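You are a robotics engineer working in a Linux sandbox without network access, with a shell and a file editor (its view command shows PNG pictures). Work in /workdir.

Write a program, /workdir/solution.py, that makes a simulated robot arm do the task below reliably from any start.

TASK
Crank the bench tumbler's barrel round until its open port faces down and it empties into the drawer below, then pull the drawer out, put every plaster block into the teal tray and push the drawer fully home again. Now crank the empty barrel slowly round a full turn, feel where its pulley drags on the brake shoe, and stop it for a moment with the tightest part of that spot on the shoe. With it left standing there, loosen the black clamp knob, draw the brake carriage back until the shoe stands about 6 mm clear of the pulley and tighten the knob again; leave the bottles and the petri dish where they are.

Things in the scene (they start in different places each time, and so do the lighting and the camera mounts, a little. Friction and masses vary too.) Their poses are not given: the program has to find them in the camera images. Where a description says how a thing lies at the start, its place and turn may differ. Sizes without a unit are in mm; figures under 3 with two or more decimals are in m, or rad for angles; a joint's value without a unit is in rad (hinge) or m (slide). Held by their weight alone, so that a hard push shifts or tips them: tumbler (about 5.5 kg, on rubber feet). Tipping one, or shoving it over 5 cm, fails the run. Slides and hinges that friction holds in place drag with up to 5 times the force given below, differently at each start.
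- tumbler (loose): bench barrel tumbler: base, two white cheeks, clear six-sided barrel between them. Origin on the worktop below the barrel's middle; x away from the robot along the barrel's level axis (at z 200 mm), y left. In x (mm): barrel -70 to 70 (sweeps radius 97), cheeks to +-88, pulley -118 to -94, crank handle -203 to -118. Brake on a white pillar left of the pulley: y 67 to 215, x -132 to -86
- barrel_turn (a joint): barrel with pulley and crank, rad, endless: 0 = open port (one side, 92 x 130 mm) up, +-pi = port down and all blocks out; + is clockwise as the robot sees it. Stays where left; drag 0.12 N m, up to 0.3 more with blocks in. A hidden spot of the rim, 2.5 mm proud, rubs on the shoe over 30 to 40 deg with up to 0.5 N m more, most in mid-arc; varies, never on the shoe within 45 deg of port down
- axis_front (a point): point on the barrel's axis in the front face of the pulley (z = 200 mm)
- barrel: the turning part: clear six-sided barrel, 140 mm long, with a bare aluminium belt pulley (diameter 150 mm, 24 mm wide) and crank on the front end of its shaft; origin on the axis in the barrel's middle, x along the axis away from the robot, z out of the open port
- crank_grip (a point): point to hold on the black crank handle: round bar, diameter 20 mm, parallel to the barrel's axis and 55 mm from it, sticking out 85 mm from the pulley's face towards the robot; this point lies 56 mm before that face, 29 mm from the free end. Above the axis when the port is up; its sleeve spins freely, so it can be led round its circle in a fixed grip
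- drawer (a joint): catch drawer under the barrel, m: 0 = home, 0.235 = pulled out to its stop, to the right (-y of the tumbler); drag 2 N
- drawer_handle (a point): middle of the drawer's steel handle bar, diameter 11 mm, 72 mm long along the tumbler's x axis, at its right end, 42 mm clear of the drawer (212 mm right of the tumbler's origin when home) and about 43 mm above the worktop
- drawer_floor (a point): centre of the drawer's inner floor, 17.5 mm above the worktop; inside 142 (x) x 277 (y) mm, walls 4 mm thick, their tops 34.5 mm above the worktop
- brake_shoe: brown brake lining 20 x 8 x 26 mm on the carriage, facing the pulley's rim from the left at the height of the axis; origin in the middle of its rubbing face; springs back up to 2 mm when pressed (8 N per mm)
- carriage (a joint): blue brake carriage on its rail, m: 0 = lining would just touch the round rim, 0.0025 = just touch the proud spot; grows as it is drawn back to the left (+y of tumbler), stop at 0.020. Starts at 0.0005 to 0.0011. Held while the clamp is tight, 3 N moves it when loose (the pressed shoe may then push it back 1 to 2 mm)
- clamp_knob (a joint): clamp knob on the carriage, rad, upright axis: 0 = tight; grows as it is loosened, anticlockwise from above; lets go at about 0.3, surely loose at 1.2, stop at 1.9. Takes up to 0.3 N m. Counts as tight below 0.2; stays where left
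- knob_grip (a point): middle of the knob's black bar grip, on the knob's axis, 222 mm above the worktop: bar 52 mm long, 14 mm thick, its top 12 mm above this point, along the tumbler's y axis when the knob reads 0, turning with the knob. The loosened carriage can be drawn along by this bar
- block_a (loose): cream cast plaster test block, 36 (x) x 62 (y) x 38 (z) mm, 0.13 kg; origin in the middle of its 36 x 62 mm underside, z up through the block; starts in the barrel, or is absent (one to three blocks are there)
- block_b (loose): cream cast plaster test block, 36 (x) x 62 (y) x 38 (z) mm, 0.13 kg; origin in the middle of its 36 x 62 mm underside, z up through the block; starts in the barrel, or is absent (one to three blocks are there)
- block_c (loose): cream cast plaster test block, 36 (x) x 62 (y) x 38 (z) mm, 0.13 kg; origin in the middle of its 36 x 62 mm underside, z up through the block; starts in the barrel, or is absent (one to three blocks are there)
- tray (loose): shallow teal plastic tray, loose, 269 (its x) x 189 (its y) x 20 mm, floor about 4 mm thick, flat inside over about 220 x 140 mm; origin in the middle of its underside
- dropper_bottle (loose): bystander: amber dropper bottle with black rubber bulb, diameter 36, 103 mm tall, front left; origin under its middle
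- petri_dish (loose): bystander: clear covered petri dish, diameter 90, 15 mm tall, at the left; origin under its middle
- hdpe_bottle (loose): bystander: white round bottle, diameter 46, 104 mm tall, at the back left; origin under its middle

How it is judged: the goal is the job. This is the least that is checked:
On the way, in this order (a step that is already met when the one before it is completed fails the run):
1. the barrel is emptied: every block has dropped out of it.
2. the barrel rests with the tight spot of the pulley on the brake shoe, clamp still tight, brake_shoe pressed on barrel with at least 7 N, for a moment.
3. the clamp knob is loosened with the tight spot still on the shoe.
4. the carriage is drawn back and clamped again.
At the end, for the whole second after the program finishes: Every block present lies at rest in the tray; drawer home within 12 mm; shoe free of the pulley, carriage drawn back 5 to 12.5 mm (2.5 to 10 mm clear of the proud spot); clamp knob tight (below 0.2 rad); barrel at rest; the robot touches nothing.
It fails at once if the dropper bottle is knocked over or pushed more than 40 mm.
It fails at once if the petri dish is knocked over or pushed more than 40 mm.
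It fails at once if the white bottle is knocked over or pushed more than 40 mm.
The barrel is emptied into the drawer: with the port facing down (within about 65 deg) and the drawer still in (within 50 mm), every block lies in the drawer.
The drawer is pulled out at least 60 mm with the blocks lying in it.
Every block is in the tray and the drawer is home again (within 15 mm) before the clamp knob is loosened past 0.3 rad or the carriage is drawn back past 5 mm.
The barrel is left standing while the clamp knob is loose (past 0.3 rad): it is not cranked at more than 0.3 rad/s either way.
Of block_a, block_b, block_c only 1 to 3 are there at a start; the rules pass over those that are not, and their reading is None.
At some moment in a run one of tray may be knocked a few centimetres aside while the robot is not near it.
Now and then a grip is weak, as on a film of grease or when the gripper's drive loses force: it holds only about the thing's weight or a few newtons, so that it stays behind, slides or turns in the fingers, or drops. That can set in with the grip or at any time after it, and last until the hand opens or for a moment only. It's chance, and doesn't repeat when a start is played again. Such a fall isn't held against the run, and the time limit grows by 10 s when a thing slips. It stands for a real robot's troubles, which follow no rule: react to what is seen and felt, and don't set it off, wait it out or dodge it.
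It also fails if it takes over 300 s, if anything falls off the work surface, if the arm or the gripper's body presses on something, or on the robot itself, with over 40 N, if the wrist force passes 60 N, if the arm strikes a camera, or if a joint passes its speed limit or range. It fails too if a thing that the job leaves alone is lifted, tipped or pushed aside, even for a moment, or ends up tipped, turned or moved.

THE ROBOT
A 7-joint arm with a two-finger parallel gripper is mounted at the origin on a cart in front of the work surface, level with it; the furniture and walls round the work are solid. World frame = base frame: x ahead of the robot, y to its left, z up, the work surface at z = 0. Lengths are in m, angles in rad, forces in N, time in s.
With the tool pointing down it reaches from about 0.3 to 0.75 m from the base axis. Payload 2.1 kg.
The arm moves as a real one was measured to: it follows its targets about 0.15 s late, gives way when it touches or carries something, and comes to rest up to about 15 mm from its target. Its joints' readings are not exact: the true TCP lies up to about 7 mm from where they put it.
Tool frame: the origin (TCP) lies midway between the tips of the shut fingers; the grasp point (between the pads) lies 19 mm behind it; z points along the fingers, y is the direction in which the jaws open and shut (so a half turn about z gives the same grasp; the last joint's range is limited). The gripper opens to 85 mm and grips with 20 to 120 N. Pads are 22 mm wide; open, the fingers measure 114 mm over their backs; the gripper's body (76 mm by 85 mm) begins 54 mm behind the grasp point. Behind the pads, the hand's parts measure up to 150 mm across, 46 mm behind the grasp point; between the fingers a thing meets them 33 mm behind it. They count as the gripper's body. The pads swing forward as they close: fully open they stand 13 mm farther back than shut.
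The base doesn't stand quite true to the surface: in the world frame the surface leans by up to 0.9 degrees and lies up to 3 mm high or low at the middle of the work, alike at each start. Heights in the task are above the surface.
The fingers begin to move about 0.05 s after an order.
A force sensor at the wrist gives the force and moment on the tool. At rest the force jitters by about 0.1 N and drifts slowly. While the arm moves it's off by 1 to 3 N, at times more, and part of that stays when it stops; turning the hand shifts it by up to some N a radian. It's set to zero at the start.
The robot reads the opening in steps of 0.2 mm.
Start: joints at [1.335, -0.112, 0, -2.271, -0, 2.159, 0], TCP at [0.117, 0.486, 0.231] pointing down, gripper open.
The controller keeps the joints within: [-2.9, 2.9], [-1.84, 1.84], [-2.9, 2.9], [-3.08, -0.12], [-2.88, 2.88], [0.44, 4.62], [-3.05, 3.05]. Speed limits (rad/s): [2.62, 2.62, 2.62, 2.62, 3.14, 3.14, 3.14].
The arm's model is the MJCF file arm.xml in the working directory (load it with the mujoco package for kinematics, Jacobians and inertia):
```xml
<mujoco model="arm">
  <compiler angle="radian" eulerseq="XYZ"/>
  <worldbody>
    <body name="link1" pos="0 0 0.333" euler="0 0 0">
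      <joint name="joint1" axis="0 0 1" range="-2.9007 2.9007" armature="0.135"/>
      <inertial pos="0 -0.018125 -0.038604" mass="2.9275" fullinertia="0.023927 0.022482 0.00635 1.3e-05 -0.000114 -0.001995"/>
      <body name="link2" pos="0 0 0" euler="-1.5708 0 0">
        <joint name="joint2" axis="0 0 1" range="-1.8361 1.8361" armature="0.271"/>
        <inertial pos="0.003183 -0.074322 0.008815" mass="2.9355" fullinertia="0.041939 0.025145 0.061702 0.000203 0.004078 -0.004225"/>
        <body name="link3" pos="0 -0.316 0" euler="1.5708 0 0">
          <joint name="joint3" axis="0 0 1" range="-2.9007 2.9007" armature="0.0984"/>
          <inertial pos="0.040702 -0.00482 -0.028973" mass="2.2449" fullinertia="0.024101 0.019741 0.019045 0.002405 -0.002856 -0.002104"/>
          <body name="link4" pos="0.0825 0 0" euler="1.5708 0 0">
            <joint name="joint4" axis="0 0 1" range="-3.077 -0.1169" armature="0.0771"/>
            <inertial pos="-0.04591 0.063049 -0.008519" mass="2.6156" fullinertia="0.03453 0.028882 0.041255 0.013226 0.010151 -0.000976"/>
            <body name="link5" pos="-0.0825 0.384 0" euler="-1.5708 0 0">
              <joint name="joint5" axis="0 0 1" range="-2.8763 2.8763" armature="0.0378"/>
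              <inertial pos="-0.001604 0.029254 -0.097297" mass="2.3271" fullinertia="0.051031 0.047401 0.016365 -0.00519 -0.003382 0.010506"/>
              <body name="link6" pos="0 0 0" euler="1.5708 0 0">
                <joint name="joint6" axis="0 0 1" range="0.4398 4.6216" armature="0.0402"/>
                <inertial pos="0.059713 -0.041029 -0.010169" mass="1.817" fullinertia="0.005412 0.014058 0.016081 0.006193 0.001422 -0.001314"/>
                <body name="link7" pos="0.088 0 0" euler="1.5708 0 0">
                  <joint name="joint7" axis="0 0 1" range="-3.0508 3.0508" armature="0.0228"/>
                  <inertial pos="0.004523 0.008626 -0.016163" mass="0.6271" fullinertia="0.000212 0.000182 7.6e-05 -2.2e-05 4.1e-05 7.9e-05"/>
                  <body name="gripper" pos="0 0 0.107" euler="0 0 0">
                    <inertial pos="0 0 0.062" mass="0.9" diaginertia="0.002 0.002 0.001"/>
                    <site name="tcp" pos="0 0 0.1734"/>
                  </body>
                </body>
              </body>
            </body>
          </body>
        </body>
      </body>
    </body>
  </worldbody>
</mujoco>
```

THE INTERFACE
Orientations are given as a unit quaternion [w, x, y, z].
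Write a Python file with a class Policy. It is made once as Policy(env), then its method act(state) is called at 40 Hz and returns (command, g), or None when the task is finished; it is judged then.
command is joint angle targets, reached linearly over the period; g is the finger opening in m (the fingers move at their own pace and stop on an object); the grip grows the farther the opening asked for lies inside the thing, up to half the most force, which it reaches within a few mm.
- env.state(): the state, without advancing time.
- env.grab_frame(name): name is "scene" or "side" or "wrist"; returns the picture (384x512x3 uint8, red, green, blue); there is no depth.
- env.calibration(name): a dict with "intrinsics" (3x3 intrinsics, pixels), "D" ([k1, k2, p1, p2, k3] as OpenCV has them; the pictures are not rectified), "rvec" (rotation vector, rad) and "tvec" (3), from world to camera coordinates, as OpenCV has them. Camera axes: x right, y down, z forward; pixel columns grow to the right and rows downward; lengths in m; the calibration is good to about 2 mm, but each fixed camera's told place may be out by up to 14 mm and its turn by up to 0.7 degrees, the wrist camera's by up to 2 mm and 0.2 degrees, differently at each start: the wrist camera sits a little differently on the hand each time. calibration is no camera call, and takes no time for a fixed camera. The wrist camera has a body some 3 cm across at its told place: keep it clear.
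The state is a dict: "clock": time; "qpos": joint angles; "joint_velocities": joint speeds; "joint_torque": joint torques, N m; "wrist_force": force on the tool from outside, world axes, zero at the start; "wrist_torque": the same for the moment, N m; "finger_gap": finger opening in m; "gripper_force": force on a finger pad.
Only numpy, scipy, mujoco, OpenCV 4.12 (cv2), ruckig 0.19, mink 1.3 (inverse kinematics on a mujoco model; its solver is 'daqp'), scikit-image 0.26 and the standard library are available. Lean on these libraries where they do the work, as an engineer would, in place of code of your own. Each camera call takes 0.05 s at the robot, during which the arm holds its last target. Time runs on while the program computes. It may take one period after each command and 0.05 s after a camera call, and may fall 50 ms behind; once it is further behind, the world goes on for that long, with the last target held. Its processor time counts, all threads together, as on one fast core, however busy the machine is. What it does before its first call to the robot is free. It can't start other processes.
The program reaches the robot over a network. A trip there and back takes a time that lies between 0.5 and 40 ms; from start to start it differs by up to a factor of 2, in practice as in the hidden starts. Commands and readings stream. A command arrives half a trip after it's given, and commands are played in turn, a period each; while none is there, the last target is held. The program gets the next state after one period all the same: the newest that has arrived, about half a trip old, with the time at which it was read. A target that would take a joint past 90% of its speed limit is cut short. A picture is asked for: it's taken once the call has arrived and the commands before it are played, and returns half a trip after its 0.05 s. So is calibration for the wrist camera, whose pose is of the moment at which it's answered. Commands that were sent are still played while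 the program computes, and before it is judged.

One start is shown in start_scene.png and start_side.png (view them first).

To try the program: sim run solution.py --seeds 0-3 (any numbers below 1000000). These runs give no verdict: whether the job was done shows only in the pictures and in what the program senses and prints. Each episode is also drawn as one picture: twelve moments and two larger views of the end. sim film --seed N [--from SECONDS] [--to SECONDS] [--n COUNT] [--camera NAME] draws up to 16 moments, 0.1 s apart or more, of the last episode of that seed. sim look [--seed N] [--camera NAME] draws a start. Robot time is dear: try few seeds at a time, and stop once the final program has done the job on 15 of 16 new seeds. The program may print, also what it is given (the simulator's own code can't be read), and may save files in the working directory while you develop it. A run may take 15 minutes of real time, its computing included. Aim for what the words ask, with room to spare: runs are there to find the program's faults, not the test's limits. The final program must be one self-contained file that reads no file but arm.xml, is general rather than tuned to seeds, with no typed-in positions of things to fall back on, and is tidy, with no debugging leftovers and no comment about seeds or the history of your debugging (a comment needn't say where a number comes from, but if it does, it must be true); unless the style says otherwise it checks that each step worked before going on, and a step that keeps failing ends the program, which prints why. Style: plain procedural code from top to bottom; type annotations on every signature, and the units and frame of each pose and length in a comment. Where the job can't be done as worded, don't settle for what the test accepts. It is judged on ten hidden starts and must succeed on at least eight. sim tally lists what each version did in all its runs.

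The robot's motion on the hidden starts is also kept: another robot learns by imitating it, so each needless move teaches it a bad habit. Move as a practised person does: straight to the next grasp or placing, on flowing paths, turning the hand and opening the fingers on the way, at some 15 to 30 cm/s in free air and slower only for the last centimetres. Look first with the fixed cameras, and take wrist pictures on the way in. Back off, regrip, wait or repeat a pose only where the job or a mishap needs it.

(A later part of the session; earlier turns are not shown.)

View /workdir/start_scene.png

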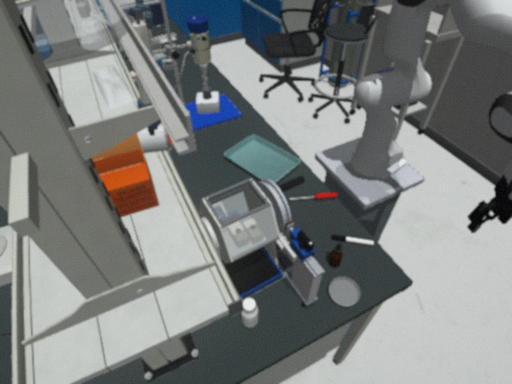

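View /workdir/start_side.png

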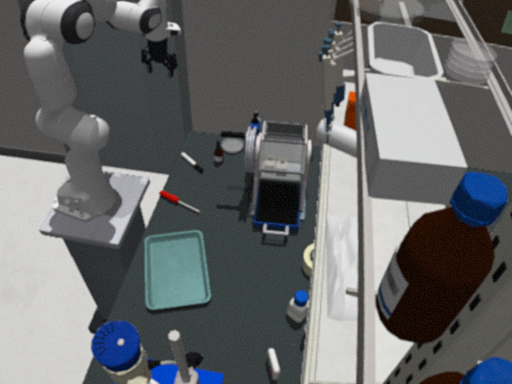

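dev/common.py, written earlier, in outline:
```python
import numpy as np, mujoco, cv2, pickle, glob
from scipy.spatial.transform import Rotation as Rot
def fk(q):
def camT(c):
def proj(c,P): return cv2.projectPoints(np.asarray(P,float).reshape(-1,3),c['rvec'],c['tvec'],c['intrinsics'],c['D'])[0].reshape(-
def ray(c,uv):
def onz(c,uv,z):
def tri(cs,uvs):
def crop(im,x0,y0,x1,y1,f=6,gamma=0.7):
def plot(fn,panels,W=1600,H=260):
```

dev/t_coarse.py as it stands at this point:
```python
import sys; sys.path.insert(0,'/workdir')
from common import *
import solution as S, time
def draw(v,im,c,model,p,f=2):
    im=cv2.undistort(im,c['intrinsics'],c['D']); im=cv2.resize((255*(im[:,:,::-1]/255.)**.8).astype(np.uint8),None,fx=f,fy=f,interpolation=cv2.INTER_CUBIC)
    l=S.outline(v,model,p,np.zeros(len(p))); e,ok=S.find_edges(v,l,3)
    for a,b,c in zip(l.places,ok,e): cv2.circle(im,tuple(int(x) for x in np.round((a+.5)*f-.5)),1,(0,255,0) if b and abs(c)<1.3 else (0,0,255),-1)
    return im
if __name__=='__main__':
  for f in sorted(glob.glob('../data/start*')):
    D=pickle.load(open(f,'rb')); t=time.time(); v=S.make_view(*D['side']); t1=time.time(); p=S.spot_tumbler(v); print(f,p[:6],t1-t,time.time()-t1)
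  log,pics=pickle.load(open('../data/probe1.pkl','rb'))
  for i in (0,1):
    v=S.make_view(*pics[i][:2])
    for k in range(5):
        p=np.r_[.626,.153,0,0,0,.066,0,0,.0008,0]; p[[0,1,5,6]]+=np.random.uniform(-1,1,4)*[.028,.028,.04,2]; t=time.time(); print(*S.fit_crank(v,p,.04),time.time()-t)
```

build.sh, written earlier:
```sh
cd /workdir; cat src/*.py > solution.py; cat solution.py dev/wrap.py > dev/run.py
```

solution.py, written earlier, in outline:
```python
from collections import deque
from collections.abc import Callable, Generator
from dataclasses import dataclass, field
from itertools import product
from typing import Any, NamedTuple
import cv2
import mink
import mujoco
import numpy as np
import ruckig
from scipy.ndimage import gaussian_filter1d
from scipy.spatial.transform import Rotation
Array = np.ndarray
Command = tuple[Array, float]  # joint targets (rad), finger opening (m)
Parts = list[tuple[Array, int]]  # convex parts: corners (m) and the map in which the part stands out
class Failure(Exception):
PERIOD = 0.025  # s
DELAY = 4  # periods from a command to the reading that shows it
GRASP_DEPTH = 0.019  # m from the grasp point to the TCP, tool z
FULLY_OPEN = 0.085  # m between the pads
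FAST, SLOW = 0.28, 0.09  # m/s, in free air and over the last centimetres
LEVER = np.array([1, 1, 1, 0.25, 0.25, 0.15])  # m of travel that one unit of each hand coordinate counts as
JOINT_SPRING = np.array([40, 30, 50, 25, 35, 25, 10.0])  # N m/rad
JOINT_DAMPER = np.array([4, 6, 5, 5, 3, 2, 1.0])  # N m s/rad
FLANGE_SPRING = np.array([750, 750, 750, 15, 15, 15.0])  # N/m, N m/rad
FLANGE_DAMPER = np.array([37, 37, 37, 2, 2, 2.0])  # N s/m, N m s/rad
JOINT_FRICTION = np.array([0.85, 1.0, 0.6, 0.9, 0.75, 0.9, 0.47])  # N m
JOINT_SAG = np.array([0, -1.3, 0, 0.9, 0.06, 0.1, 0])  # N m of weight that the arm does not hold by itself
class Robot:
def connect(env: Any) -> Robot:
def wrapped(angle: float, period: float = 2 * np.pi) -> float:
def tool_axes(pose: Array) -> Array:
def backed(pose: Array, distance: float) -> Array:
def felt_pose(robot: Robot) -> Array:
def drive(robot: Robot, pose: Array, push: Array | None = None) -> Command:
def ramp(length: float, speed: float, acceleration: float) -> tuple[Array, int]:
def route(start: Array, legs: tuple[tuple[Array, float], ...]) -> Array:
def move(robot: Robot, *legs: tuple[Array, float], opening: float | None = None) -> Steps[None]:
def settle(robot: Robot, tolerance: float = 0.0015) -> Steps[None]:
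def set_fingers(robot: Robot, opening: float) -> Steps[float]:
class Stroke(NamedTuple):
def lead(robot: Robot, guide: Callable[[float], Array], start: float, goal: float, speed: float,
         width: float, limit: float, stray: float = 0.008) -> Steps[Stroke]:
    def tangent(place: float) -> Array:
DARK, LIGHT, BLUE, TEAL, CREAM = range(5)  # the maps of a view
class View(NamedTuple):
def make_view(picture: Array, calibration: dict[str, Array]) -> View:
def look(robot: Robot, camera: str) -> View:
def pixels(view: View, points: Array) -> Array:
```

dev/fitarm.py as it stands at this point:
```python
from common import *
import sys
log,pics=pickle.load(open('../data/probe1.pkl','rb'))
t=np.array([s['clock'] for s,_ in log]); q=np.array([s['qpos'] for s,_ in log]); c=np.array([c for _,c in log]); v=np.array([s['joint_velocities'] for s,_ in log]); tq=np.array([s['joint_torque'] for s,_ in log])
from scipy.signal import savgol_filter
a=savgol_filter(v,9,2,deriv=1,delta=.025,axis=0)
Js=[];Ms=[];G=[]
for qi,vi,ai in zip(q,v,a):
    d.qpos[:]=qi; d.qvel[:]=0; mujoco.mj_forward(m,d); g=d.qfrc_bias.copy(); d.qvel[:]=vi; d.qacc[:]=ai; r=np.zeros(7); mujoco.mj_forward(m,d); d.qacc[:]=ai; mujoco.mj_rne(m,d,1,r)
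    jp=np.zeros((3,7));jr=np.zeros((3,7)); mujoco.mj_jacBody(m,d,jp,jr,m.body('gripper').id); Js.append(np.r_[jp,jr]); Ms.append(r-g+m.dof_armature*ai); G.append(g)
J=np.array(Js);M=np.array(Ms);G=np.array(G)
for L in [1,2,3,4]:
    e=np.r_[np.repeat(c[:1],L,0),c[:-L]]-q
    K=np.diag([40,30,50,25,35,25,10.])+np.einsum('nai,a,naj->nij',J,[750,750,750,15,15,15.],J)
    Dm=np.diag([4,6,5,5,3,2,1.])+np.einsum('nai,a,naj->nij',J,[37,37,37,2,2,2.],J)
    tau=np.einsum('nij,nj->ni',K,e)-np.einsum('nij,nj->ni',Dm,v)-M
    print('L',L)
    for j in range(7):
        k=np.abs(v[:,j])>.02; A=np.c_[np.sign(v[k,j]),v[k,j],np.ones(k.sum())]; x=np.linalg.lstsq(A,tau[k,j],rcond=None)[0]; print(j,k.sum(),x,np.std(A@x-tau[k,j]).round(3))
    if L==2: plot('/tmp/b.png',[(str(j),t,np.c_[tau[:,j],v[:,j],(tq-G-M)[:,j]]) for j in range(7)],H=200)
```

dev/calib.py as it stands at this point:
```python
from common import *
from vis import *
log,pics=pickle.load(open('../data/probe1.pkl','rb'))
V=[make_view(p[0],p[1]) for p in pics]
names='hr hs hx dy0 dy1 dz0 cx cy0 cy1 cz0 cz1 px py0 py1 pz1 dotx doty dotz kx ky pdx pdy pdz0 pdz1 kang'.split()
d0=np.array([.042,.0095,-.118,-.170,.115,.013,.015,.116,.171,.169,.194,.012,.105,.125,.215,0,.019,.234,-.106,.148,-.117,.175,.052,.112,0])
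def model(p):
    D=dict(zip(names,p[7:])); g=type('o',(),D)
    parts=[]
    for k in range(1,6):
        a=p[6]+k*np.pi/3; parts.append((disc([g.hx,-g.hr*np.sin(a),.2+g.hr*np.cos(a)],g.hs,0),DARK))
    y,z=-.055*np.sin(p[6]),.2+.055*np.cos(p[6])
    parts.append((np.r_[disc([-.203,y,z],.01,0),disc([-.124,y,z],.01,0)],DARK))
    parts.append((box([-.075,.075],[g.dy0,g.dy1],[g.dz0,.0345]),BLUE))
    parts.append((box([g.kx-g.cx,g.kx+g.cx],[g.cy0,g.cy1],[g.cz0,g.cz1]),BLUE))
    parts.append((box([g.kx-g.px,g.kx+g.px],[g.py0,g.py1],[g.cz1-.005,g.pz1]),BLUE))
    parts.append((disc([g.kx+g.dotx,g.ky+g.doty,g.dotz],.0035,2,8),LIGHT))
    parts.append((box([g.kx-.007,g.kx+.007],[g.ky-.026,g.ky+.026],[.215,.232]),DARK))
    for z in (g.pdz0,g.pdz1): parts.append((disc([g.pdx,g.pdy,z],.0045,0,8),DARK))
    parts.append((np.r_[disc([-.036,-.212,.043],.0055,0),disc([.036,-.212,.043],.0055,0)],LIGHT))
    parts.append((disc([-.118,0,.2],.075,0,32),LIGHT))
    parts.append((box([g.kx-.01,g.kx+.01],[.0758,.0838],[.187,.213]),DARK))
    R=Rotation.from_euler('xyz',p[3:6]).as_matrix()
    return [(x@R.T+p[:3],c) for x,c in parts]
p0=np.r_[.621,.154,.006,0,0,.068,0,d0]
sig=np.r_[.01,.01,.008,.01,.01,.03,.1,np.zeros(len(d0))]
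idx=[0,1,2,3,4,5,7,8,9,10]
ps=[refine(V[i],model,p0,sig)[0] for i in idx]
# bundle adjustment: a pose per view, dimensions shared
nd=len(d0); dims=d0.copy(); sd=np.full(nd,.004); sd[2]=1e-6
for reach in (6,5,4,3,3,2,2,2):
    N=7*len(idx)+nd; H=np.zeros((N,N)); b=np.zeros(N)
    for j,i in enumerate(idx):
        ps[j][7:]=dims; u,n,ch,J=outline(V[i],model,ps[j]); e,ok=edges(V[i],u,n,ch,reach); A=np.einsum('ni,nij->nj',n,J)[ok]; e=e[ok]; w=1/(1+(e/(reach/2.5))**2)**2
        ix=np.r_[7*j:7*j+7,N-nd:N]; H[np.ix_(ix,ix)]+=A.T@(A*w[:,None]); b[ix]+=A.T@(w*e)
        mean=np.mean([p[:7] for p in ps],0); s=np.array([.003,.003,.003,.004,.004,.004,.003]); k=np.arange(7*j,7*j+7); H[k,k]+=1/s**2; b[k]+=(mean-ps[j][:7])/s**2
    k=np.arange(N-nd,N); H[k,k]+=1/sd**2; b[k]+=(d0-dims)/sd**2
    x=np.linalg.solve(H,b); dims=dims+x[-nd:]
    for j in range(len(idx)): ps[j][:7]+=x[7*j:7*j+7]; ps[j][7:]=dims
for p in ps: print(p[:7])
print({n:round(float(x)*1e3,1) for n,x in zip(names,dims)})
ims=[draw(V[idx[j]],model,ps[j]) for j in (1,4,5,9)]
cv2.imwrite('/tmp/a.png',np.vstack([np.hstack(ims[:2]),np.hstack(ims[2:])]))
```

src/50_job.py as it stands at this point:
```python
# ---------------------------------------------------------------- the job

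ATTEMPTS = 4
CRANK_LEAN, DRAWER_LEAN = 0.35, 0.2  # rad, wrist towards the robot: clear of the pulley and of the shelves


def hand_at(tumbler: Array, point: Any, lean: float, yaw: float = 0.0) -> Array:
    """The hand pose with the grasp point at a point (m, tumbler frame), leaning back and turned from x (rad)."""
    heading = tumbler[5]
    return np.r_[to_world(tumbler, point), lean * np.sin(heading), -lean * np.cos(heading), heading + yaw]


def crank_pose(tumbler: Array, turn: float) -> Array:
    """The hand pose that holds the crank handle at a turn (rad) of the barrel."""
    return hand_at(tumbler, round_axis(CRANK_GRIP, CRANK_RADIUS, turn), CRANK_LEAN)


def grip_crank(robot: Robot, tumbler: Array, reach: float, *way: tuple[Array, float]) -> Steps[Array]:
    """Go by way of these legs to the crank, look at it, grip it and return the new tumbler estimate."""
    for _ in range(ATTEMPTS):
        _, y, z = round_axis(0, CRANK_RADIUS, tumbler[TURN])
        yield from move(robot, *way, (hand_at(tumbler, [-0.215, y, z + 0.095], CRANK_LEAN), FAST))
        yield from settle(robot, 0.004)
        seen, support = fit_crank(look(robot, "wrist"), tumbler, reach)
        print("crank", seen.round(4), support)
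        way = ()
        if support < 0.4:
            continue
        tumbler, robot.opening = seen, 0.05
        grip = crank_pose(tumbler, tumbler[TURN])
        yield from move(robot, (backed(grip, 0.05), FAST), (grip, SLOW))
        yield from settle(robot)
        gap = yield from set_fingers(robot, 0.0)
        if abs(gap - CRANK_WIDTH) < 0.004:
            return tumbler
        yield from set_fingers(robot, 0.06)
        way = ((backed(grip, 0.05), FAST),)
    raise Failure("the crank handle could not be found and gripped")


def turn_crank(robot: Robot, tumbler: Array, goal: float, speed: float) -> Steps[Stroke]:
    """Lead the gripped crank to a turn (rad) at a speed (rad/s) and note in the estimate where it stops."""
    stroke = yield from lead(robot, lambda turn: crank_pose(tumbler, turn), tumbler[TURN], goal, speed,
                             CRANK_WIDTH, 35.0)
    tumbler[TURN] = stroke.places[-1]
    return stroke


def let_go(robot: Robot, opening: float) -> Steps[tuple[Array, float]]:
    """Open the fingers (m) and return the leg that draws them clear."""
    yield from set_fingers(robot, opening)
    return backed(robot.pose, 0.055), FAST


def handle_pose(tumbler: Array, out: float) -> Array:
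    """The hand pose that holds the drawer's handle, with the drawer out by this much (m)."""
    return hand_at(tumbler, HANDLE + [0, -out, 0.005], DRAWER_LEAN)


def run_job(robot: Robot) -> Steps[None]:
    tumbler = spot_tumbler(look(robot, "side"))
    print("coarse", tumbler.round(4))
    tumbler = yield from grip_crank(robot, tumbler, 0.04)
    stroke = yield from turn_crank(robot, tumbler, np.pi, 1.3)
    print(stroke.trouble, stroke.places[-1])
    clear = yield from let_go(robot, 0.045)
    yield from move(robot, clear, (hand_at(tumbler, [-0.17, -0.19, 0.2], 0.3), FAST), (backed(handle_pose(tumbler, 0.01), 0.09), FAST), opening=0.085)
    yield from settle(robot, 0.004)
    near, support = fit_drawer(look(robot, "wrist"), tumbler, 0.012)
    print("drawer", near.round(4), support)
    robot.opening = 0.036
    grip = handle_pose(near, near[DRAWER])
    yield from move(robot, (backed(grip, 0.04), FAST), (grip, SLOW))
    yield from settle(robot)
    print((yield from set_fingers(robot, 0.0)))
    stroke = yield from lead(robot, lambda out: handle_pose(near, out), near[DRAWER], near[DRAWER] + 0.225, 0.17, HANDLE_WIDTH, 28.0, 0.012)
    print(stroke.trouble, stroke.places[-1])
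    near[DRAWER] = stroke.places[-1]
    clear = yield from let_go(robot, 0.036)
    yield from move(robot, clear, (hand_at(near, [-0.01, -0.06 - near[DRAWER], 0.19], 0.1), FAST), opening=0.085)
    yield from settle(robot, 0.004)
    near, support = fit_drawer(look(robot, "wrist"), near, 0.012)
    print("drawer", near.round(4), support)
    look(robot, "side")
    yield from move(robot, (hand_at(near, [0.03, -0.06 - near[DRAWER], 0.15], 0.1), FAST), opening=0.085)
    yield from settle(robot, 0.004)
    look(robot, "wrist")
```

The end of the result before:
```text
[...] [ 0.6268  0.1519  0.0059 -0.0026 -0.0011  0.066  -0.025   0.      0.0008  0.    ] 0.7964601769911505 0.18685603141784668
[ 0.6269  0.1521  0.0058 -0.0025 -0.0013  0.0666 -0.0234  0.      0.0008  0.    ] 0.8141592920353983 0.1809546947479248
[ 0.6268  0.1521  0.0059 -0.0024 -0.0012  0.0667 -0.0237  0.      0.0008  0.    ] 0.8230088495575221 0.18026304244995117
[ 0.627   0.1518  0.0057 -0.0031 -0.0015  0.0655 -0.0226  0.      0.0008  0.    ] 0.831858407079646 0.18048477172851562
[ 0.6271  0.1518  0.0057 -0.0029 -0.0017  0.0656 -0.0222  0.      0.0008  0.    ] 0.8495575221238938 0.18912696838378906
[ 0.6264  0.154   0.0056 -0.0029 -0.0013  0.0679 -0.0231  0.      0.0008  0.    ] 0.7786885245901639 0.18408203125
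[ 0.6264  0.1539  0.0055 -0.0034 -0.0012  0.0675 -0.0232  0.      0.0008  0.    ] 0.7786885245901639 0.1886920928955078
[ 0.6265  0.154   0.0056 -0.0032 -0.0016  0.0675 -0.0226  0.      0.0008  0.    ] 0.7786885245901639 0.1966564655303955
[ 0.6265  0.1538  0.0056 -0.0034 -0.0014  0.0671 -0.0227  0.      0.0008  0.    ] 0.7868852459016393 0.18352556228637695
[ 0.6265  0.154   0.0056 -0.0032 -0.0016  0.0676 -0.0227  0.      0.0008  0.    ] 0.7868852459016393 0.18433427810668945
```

```bash
cd /workdir; sed -i 's/CRANK_LEAN, DRAWER_LEAN = 0.35, 0.2/CRANK_LEAN, DRAWER_LEAN = 0.2, 0.2/' src/50_job.py; sh dev/build.sh; time sim run dev/run.py --seeds 3-4
cat > dev/show.py <<'E'
import sys; sys.path.insert(0,'/workdir')
from common import *
import solution as S
def load(i): return pickle.load(open('/workdir/data/log_%s.pkl'%i,'rb'))
def traces(L,t0=0,t1=1e9,fn='/tmp/b.png'):
    T=L['ticks']; t=np.array([x[0]['clock'] for x in T]); ref=np.array([x[2] for x in T]); act=np.array([x[3] for x in T]); k=(t>=t0)&(t<=t1)
    lag=np.r_[np.repeat(ref[:1],4,0),ref[:-4]]; e=(act-lag)*1e3
    sp=np.r_[0,np.linalg.norm(np.diff(act[:,:3],axis=0),axis=1)/np.maximum(np.diff(t),.01)]
    plot(fn,[('pos, speed',t[k],np.c_[act[:,:3],sp][k]),('err mm',t[k],e[k,:3]),('rot err mrad',t[k],e[k,3:]),('F',t[k],np.array([x[0]['wrist_force'] for x in T])[k]),('Mz, gap cm, gripforce/10',t[k],np.array([[x[0]['wrist_torque'][2],x[0]['finger_gap']*100,x[0]['gripper_force']/10] for x in T])[k])])
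def montage(L,idx=None,fn='/tmp/a.png',cols=4):
    ims=[cv2.putText(p[1][:,:,::-1].copy(),'%d t=%.1f'%(i,p[3]),(5,15),0,.5,(0,255,255)) for i,p in enumerate(L['pics']) if idx is None or i in idx]; grid(ims,fn,cols)
def grid(ims,fn='/tmp/a.png',cols=4):
    ims=ims+[ims[0]*0]*(-len(ims)%cols); cv2.imwrite(fn,np.vstack([np.hstack(ims[i:i+cols]) for i in range(0,len(ims),cols)]))
if __name__=='__main__':
    L=load(sys.argv[1]); traces(L,*map(float,sys.argv[2:])); montage(L)
E
```

```text
seed 3: ran (18.43 s, 0.23 s of it while the program computed)
  peaks (forces smoothed over 0.04 s; joint_speed as a share of its limit): {'wrist_N': 18.98, 'joint_speed': 0.4}
  printed:
    log 19223
    [0.0] coarse [0.62   0.1557 0.     0.     0.     0.0141 0.     0.     0.0008 0.    ]
    [2.5] crank [ 0.6147  0.1513  0.0067 -0.0054 -0.0007  0.0072 -0.0643  0.      0.0008  0.    ] 0.7419354838709677
    [7.4]  3.224626586786134
    [10.0] drawer [ 0.6157  0.1512  0.0046 -0.0051 -0.0005  0.0079  3.2246 -0.0082  0.0008  0.    ] 0.3390804597701149
    [12.1] 0.008579999999999999
    [14.1]  0.21946681197403647
    [16.0] drawer [ 0.6171  0.1511  0.0023 -0.0044 -0.0005  0.0085  3.2246  0.2239  0.0008  0.    ] 0.7592592592592593
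seed 4: ran (4.94 s, 0.52 s of it while the program computed)
  peaks (forces smoothed over 0.04 s; joint_speed as a share of its limit): {'wrist_N': 1.61, 'joint_speed': 0.23}
  printed:
    log 45353
    [0.0] coarse [ 0.6007  0.1687  0.      0.      0.     -0.0109  0.      0.      0.0008  0.    ]
    [2.4] crank [ 0.6127  0.1618  0.0049 -0.0009 -0.0006 -0.0073 -0.1328  0.      0.0008  0.    ] 0.1694915254237288
    [2.7] crank [ 0.6118  0.1619  0.0055 -0.0011 -0.0005 -0.0068 -0.1352  0.      0.0008  0.    ] 0.1440677966101695
    [3.0] crank [ 0.6117  0.1618  0.0054 -0.0012 -0.0006 -0.0069 -0.1402  0.      0.0008  0.    ] 0.1694915254237288
    [3.3] crank [ 0.6117  0.1618  0.0055 -0.0013 -0.0007 -0.007  -0.1386  0.      0.0008  0.    ] 0.1694915254237288
    [3.3] Stopped: the crank handle could not be found and gripped.
seed 3 drawn, picture: /workdir/pics/film_11_3.png
seed 4 drawn, picture: /workdir/pics/film_11_4.png
2 run

real	1m18.995s
user	0m0.043s
sys	0m0.038s
```

```bash
cd /workdir/dev; python -c "
from show import *
from t_coarse import draw
L=load('19223'); traces(L); M=load('45353')
ims=[]
for LL,n in ((L,9),(M,1)):
  for c in [c for c in LL['calls'] if c[0] in('fit_crank','fit_drawer')][:n]:
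    _,im,cal,_=LL['pics'][c[1]]; ims.append(draw(S.make_view(im,cal),im,cal,S.front_parts,c[3][0]))
grid(ims,cols=2)
"
```

View /tmp/a.png

View /tmp/b.png

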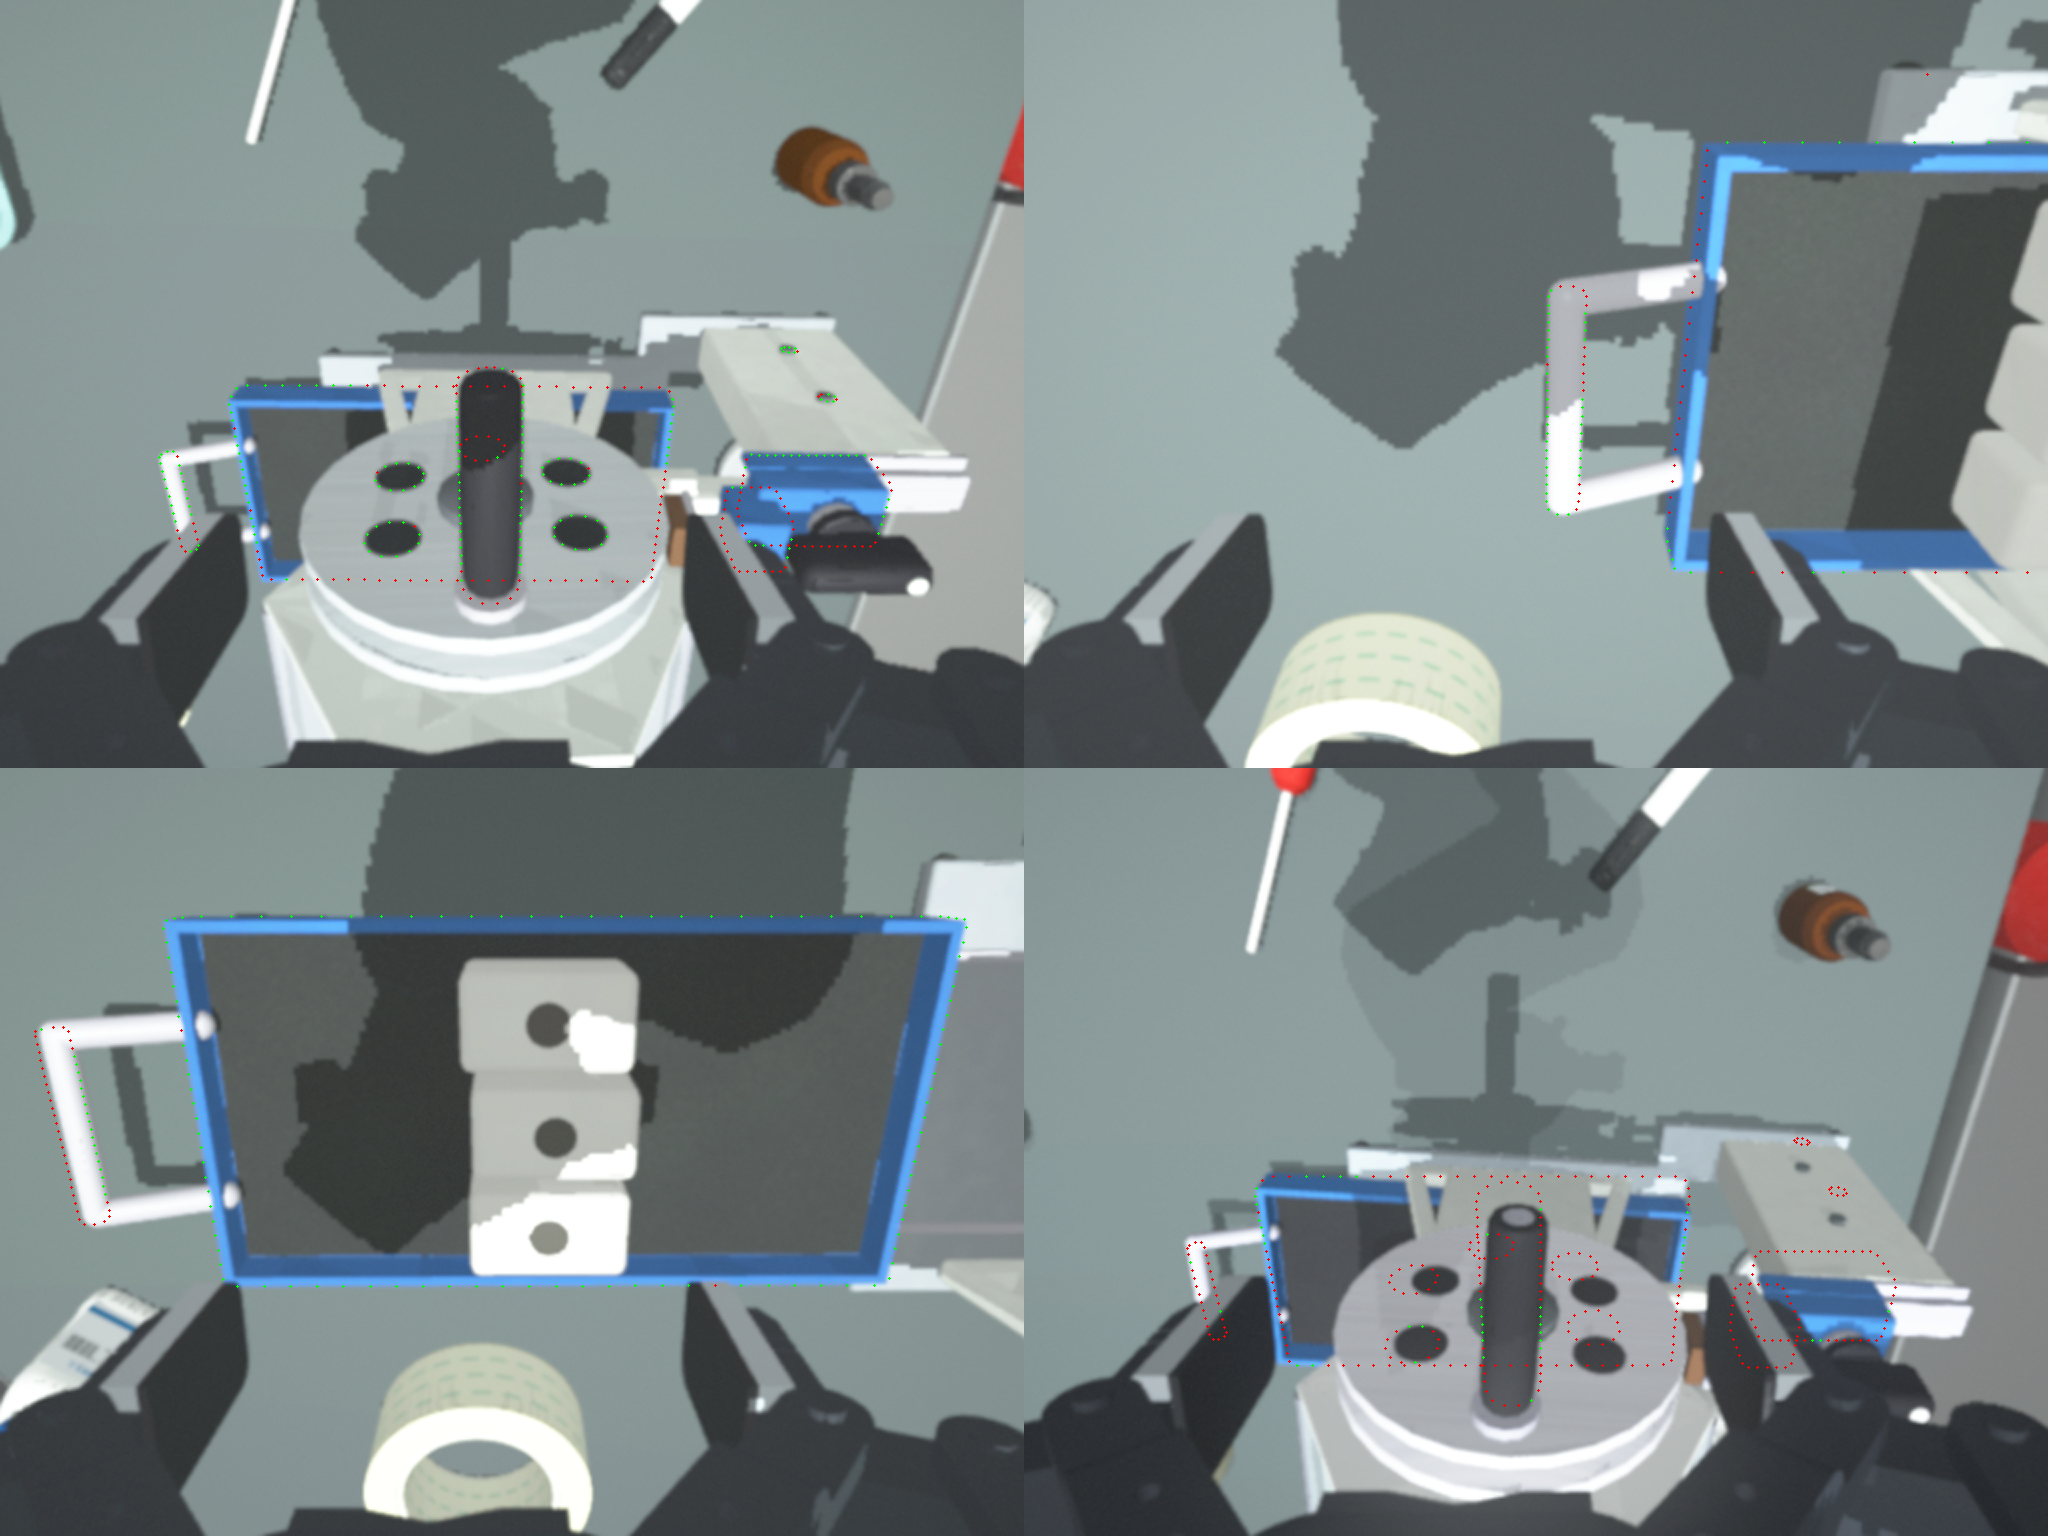

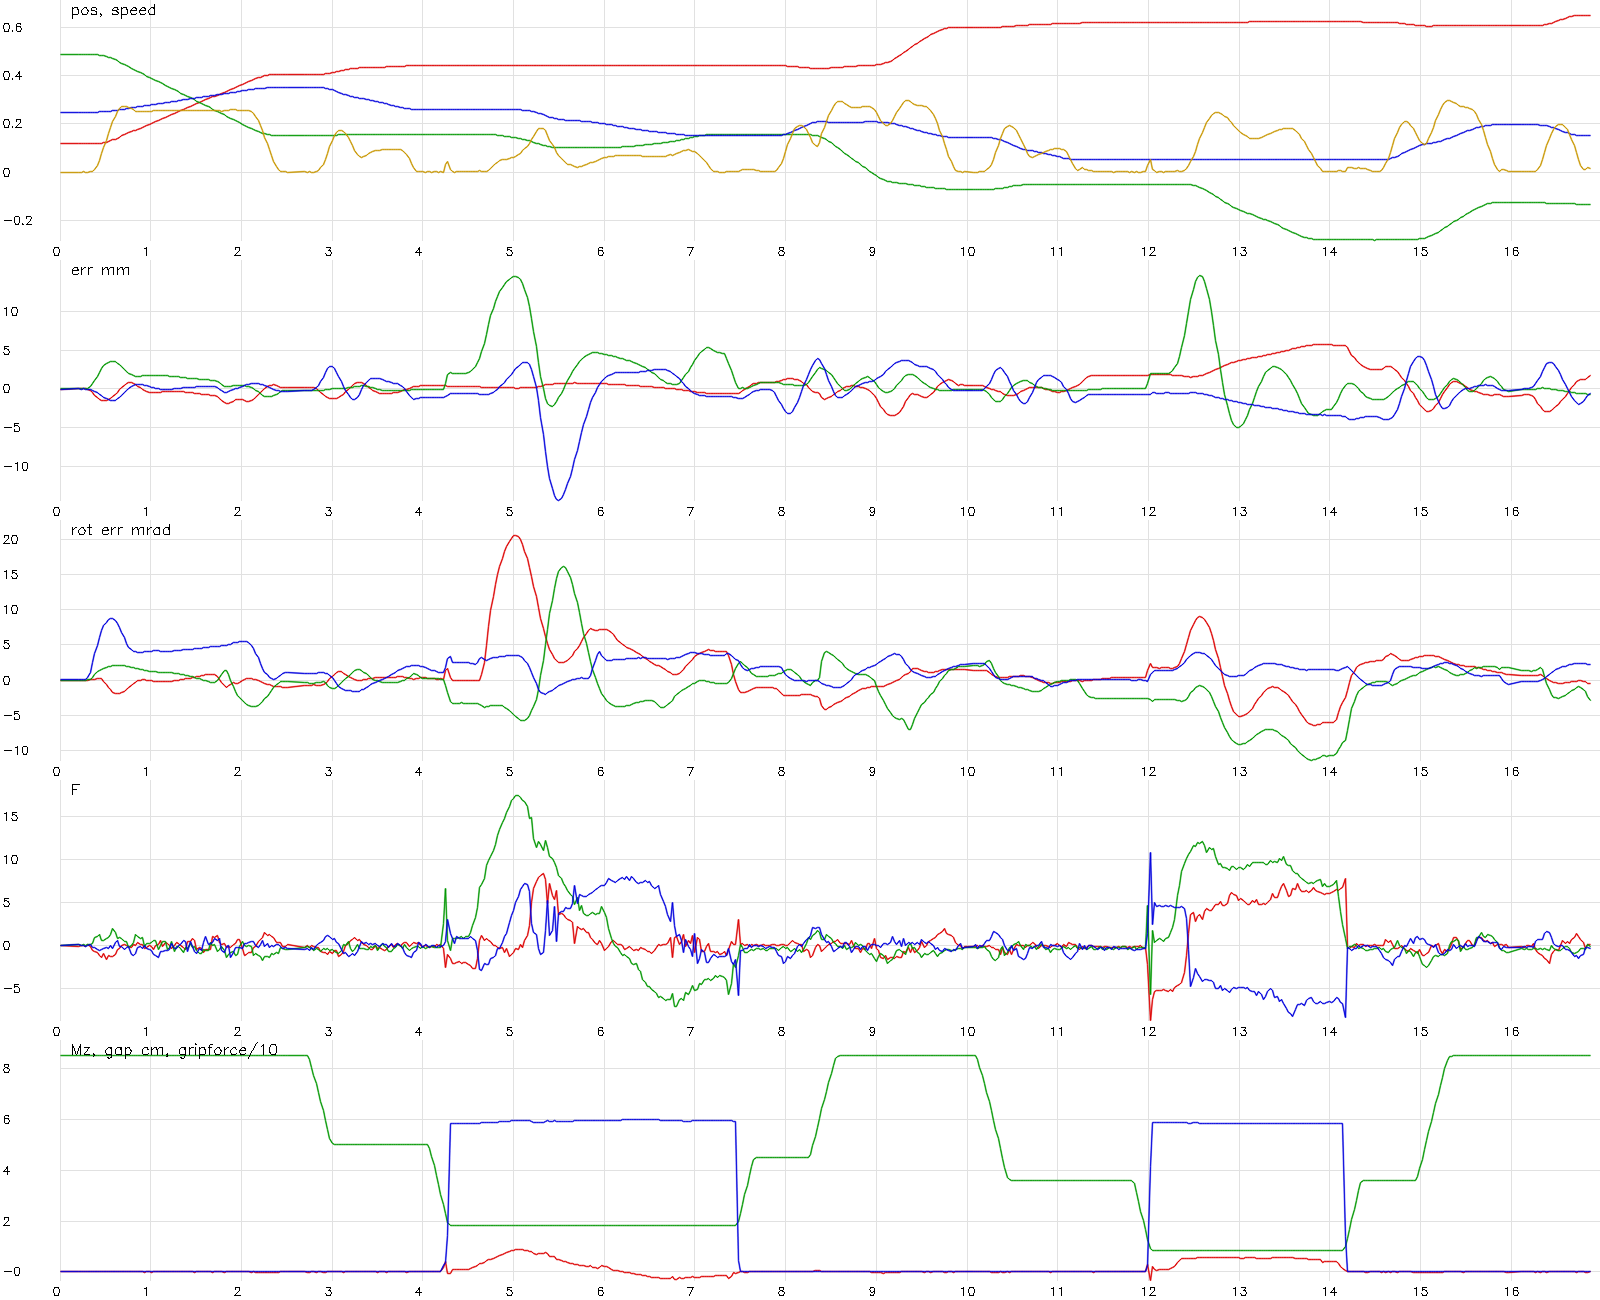

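```bash
cd /workdir/dev; cat > calib2.py <<'E'
from show import *
from solution import *
log,pics=pickle.load(open('../data/probe1.pkl','rb')); L=load('19223')
V=[(make_view(*pics[i][:2]),np.r_[.627,.155,0.002,0,0,.066,0]) for i in (0,1,8,9,10)]
for i,o in ((1,0),(2,-.006),(3,.224),(5,.224)): V.append((make_view(*L['pics'][i][1:3]),np.r_[.616,.151-o,.003,0,0,.008,0]))
names='w y0 y1 z0 hy hz hl hr'.split(); d0=np.array([.075,-.170,.115,.0135,-.212,.043,.038,.0055])
def model(p):
    w,y0,y1,z0,hy,hz,hl,hr=p[7:]
    return placed(p,[(box((-w,w),(y0,y1),(z0,.0345)),BLUE),(np.vstack([disc((x,hy,hz),hr,0,8) for x in(-hl,hl)]),LIGHT)])
ps=[refine(v,model,np.r_[p,d0],np.r_[.006,.006,.004,.005,.005,.01,0,0*d0],(12,8,5,3))[0] for v,p in V]; p0=[p.copy() for p in ps]
nd=len(d0); dims=d0.copy(); sd=np.array([1e-4,.004,.004,.004,1e-5,.004,.004,.002])
for reach in (7,6,5,4,3,3,2,2):
    N=7*len(V)+nd; H=np.zeros((N,N)); b=np.zeros(N)
    for j,(v,_) in enumerate(V):
        l=outline(v,model,ps[j],np.ones(15)); e,ok=find_edges(v,l,reach); A=np.einsum('ni,nij->nj',l.normals,l.slopes)[ok]; e=e[ok]; w=1/(1+(e/(reach/2.5))**2)**2
        ix=np.r_[7*j:7*j+7,N-nd:N]; H[np.ix_(ix,ix)]+=A.T@(A*w[:,None]); b[ix]+=A.T@(w*e)
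        s=np.array([.005,.005,.004,.005,.005,.01,.003]); k=np.arange(7*j,7*j+7); H[k,k]+=1/s**2; b[k]+=(p0[j][:7]-ps[j][:7])/s**2
    k=np.arange(N-nd,N); H[k,k]+=1/sd**2; b[k]+=(d0-dims)/sd**2
    x=np.linalg.solve(H,b); dims=dims+x[-nd:]
    for j in range(len(V)): ps[j][:7]+=x[7*j:7*j+7]; ps[j][7:]=dims
for p in ps: print(p[:6])
print({n:round(float(x)*1e3,1) for n,x in zip(names,dims)})
im=L['pics'][3][1]; im2=L['pics'][5][1]
cv2.imwrite('/tmp/a.png',np.hstack([crop(im,180,70,380,290,4,1),crop(im2,170,0,400,220,4,1)]))
print(im[130,240],im[155,260],im[240,250],im[200,350],im[100,350],im[20,50])
E
python calib2.py
```

View /tmp/a.png

```text
[ 0.6273  0.1526  0.0085 -0.0003  0.0001  0.0602]
[ 0.6271  0.1544  0.0075 -0.001  -0.0008  0.0621]
[ 0.6291  0.1493 -0.0005  0.      0.0009  0.0653]
[ 0.6279  0.1568  0.0005 -0.0018  0.0009  0.0682]
[ 0.6254  0.1579 -0.0023 -0.0032  0.0036  0.069 ]
[ 0.6162  0.1513  0.0084 -0.0008 -0.0007  0.0007]
[ 0.6162  0.1597  0.0019 -0.0008 -0.0007  0.0115]
[ 0.6192 -0.0724  0.0025  0.0002 -0.0017  0.0083]
[ 0.6196 -0.0705  0.0023 -0.0053 -0.0004  0.0077]
{'w': 75.0, 'y0': -169.8, 'y1': 115.8, 'z0': 12.5, 'hy': -212.0, 'hz': 43.5, 'hl': 39.2, 'hr': 5.2}
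[175 179 173] [162 167 159] [255 255 255] [68 74 71] [37 39 38] [109 126 123]
```

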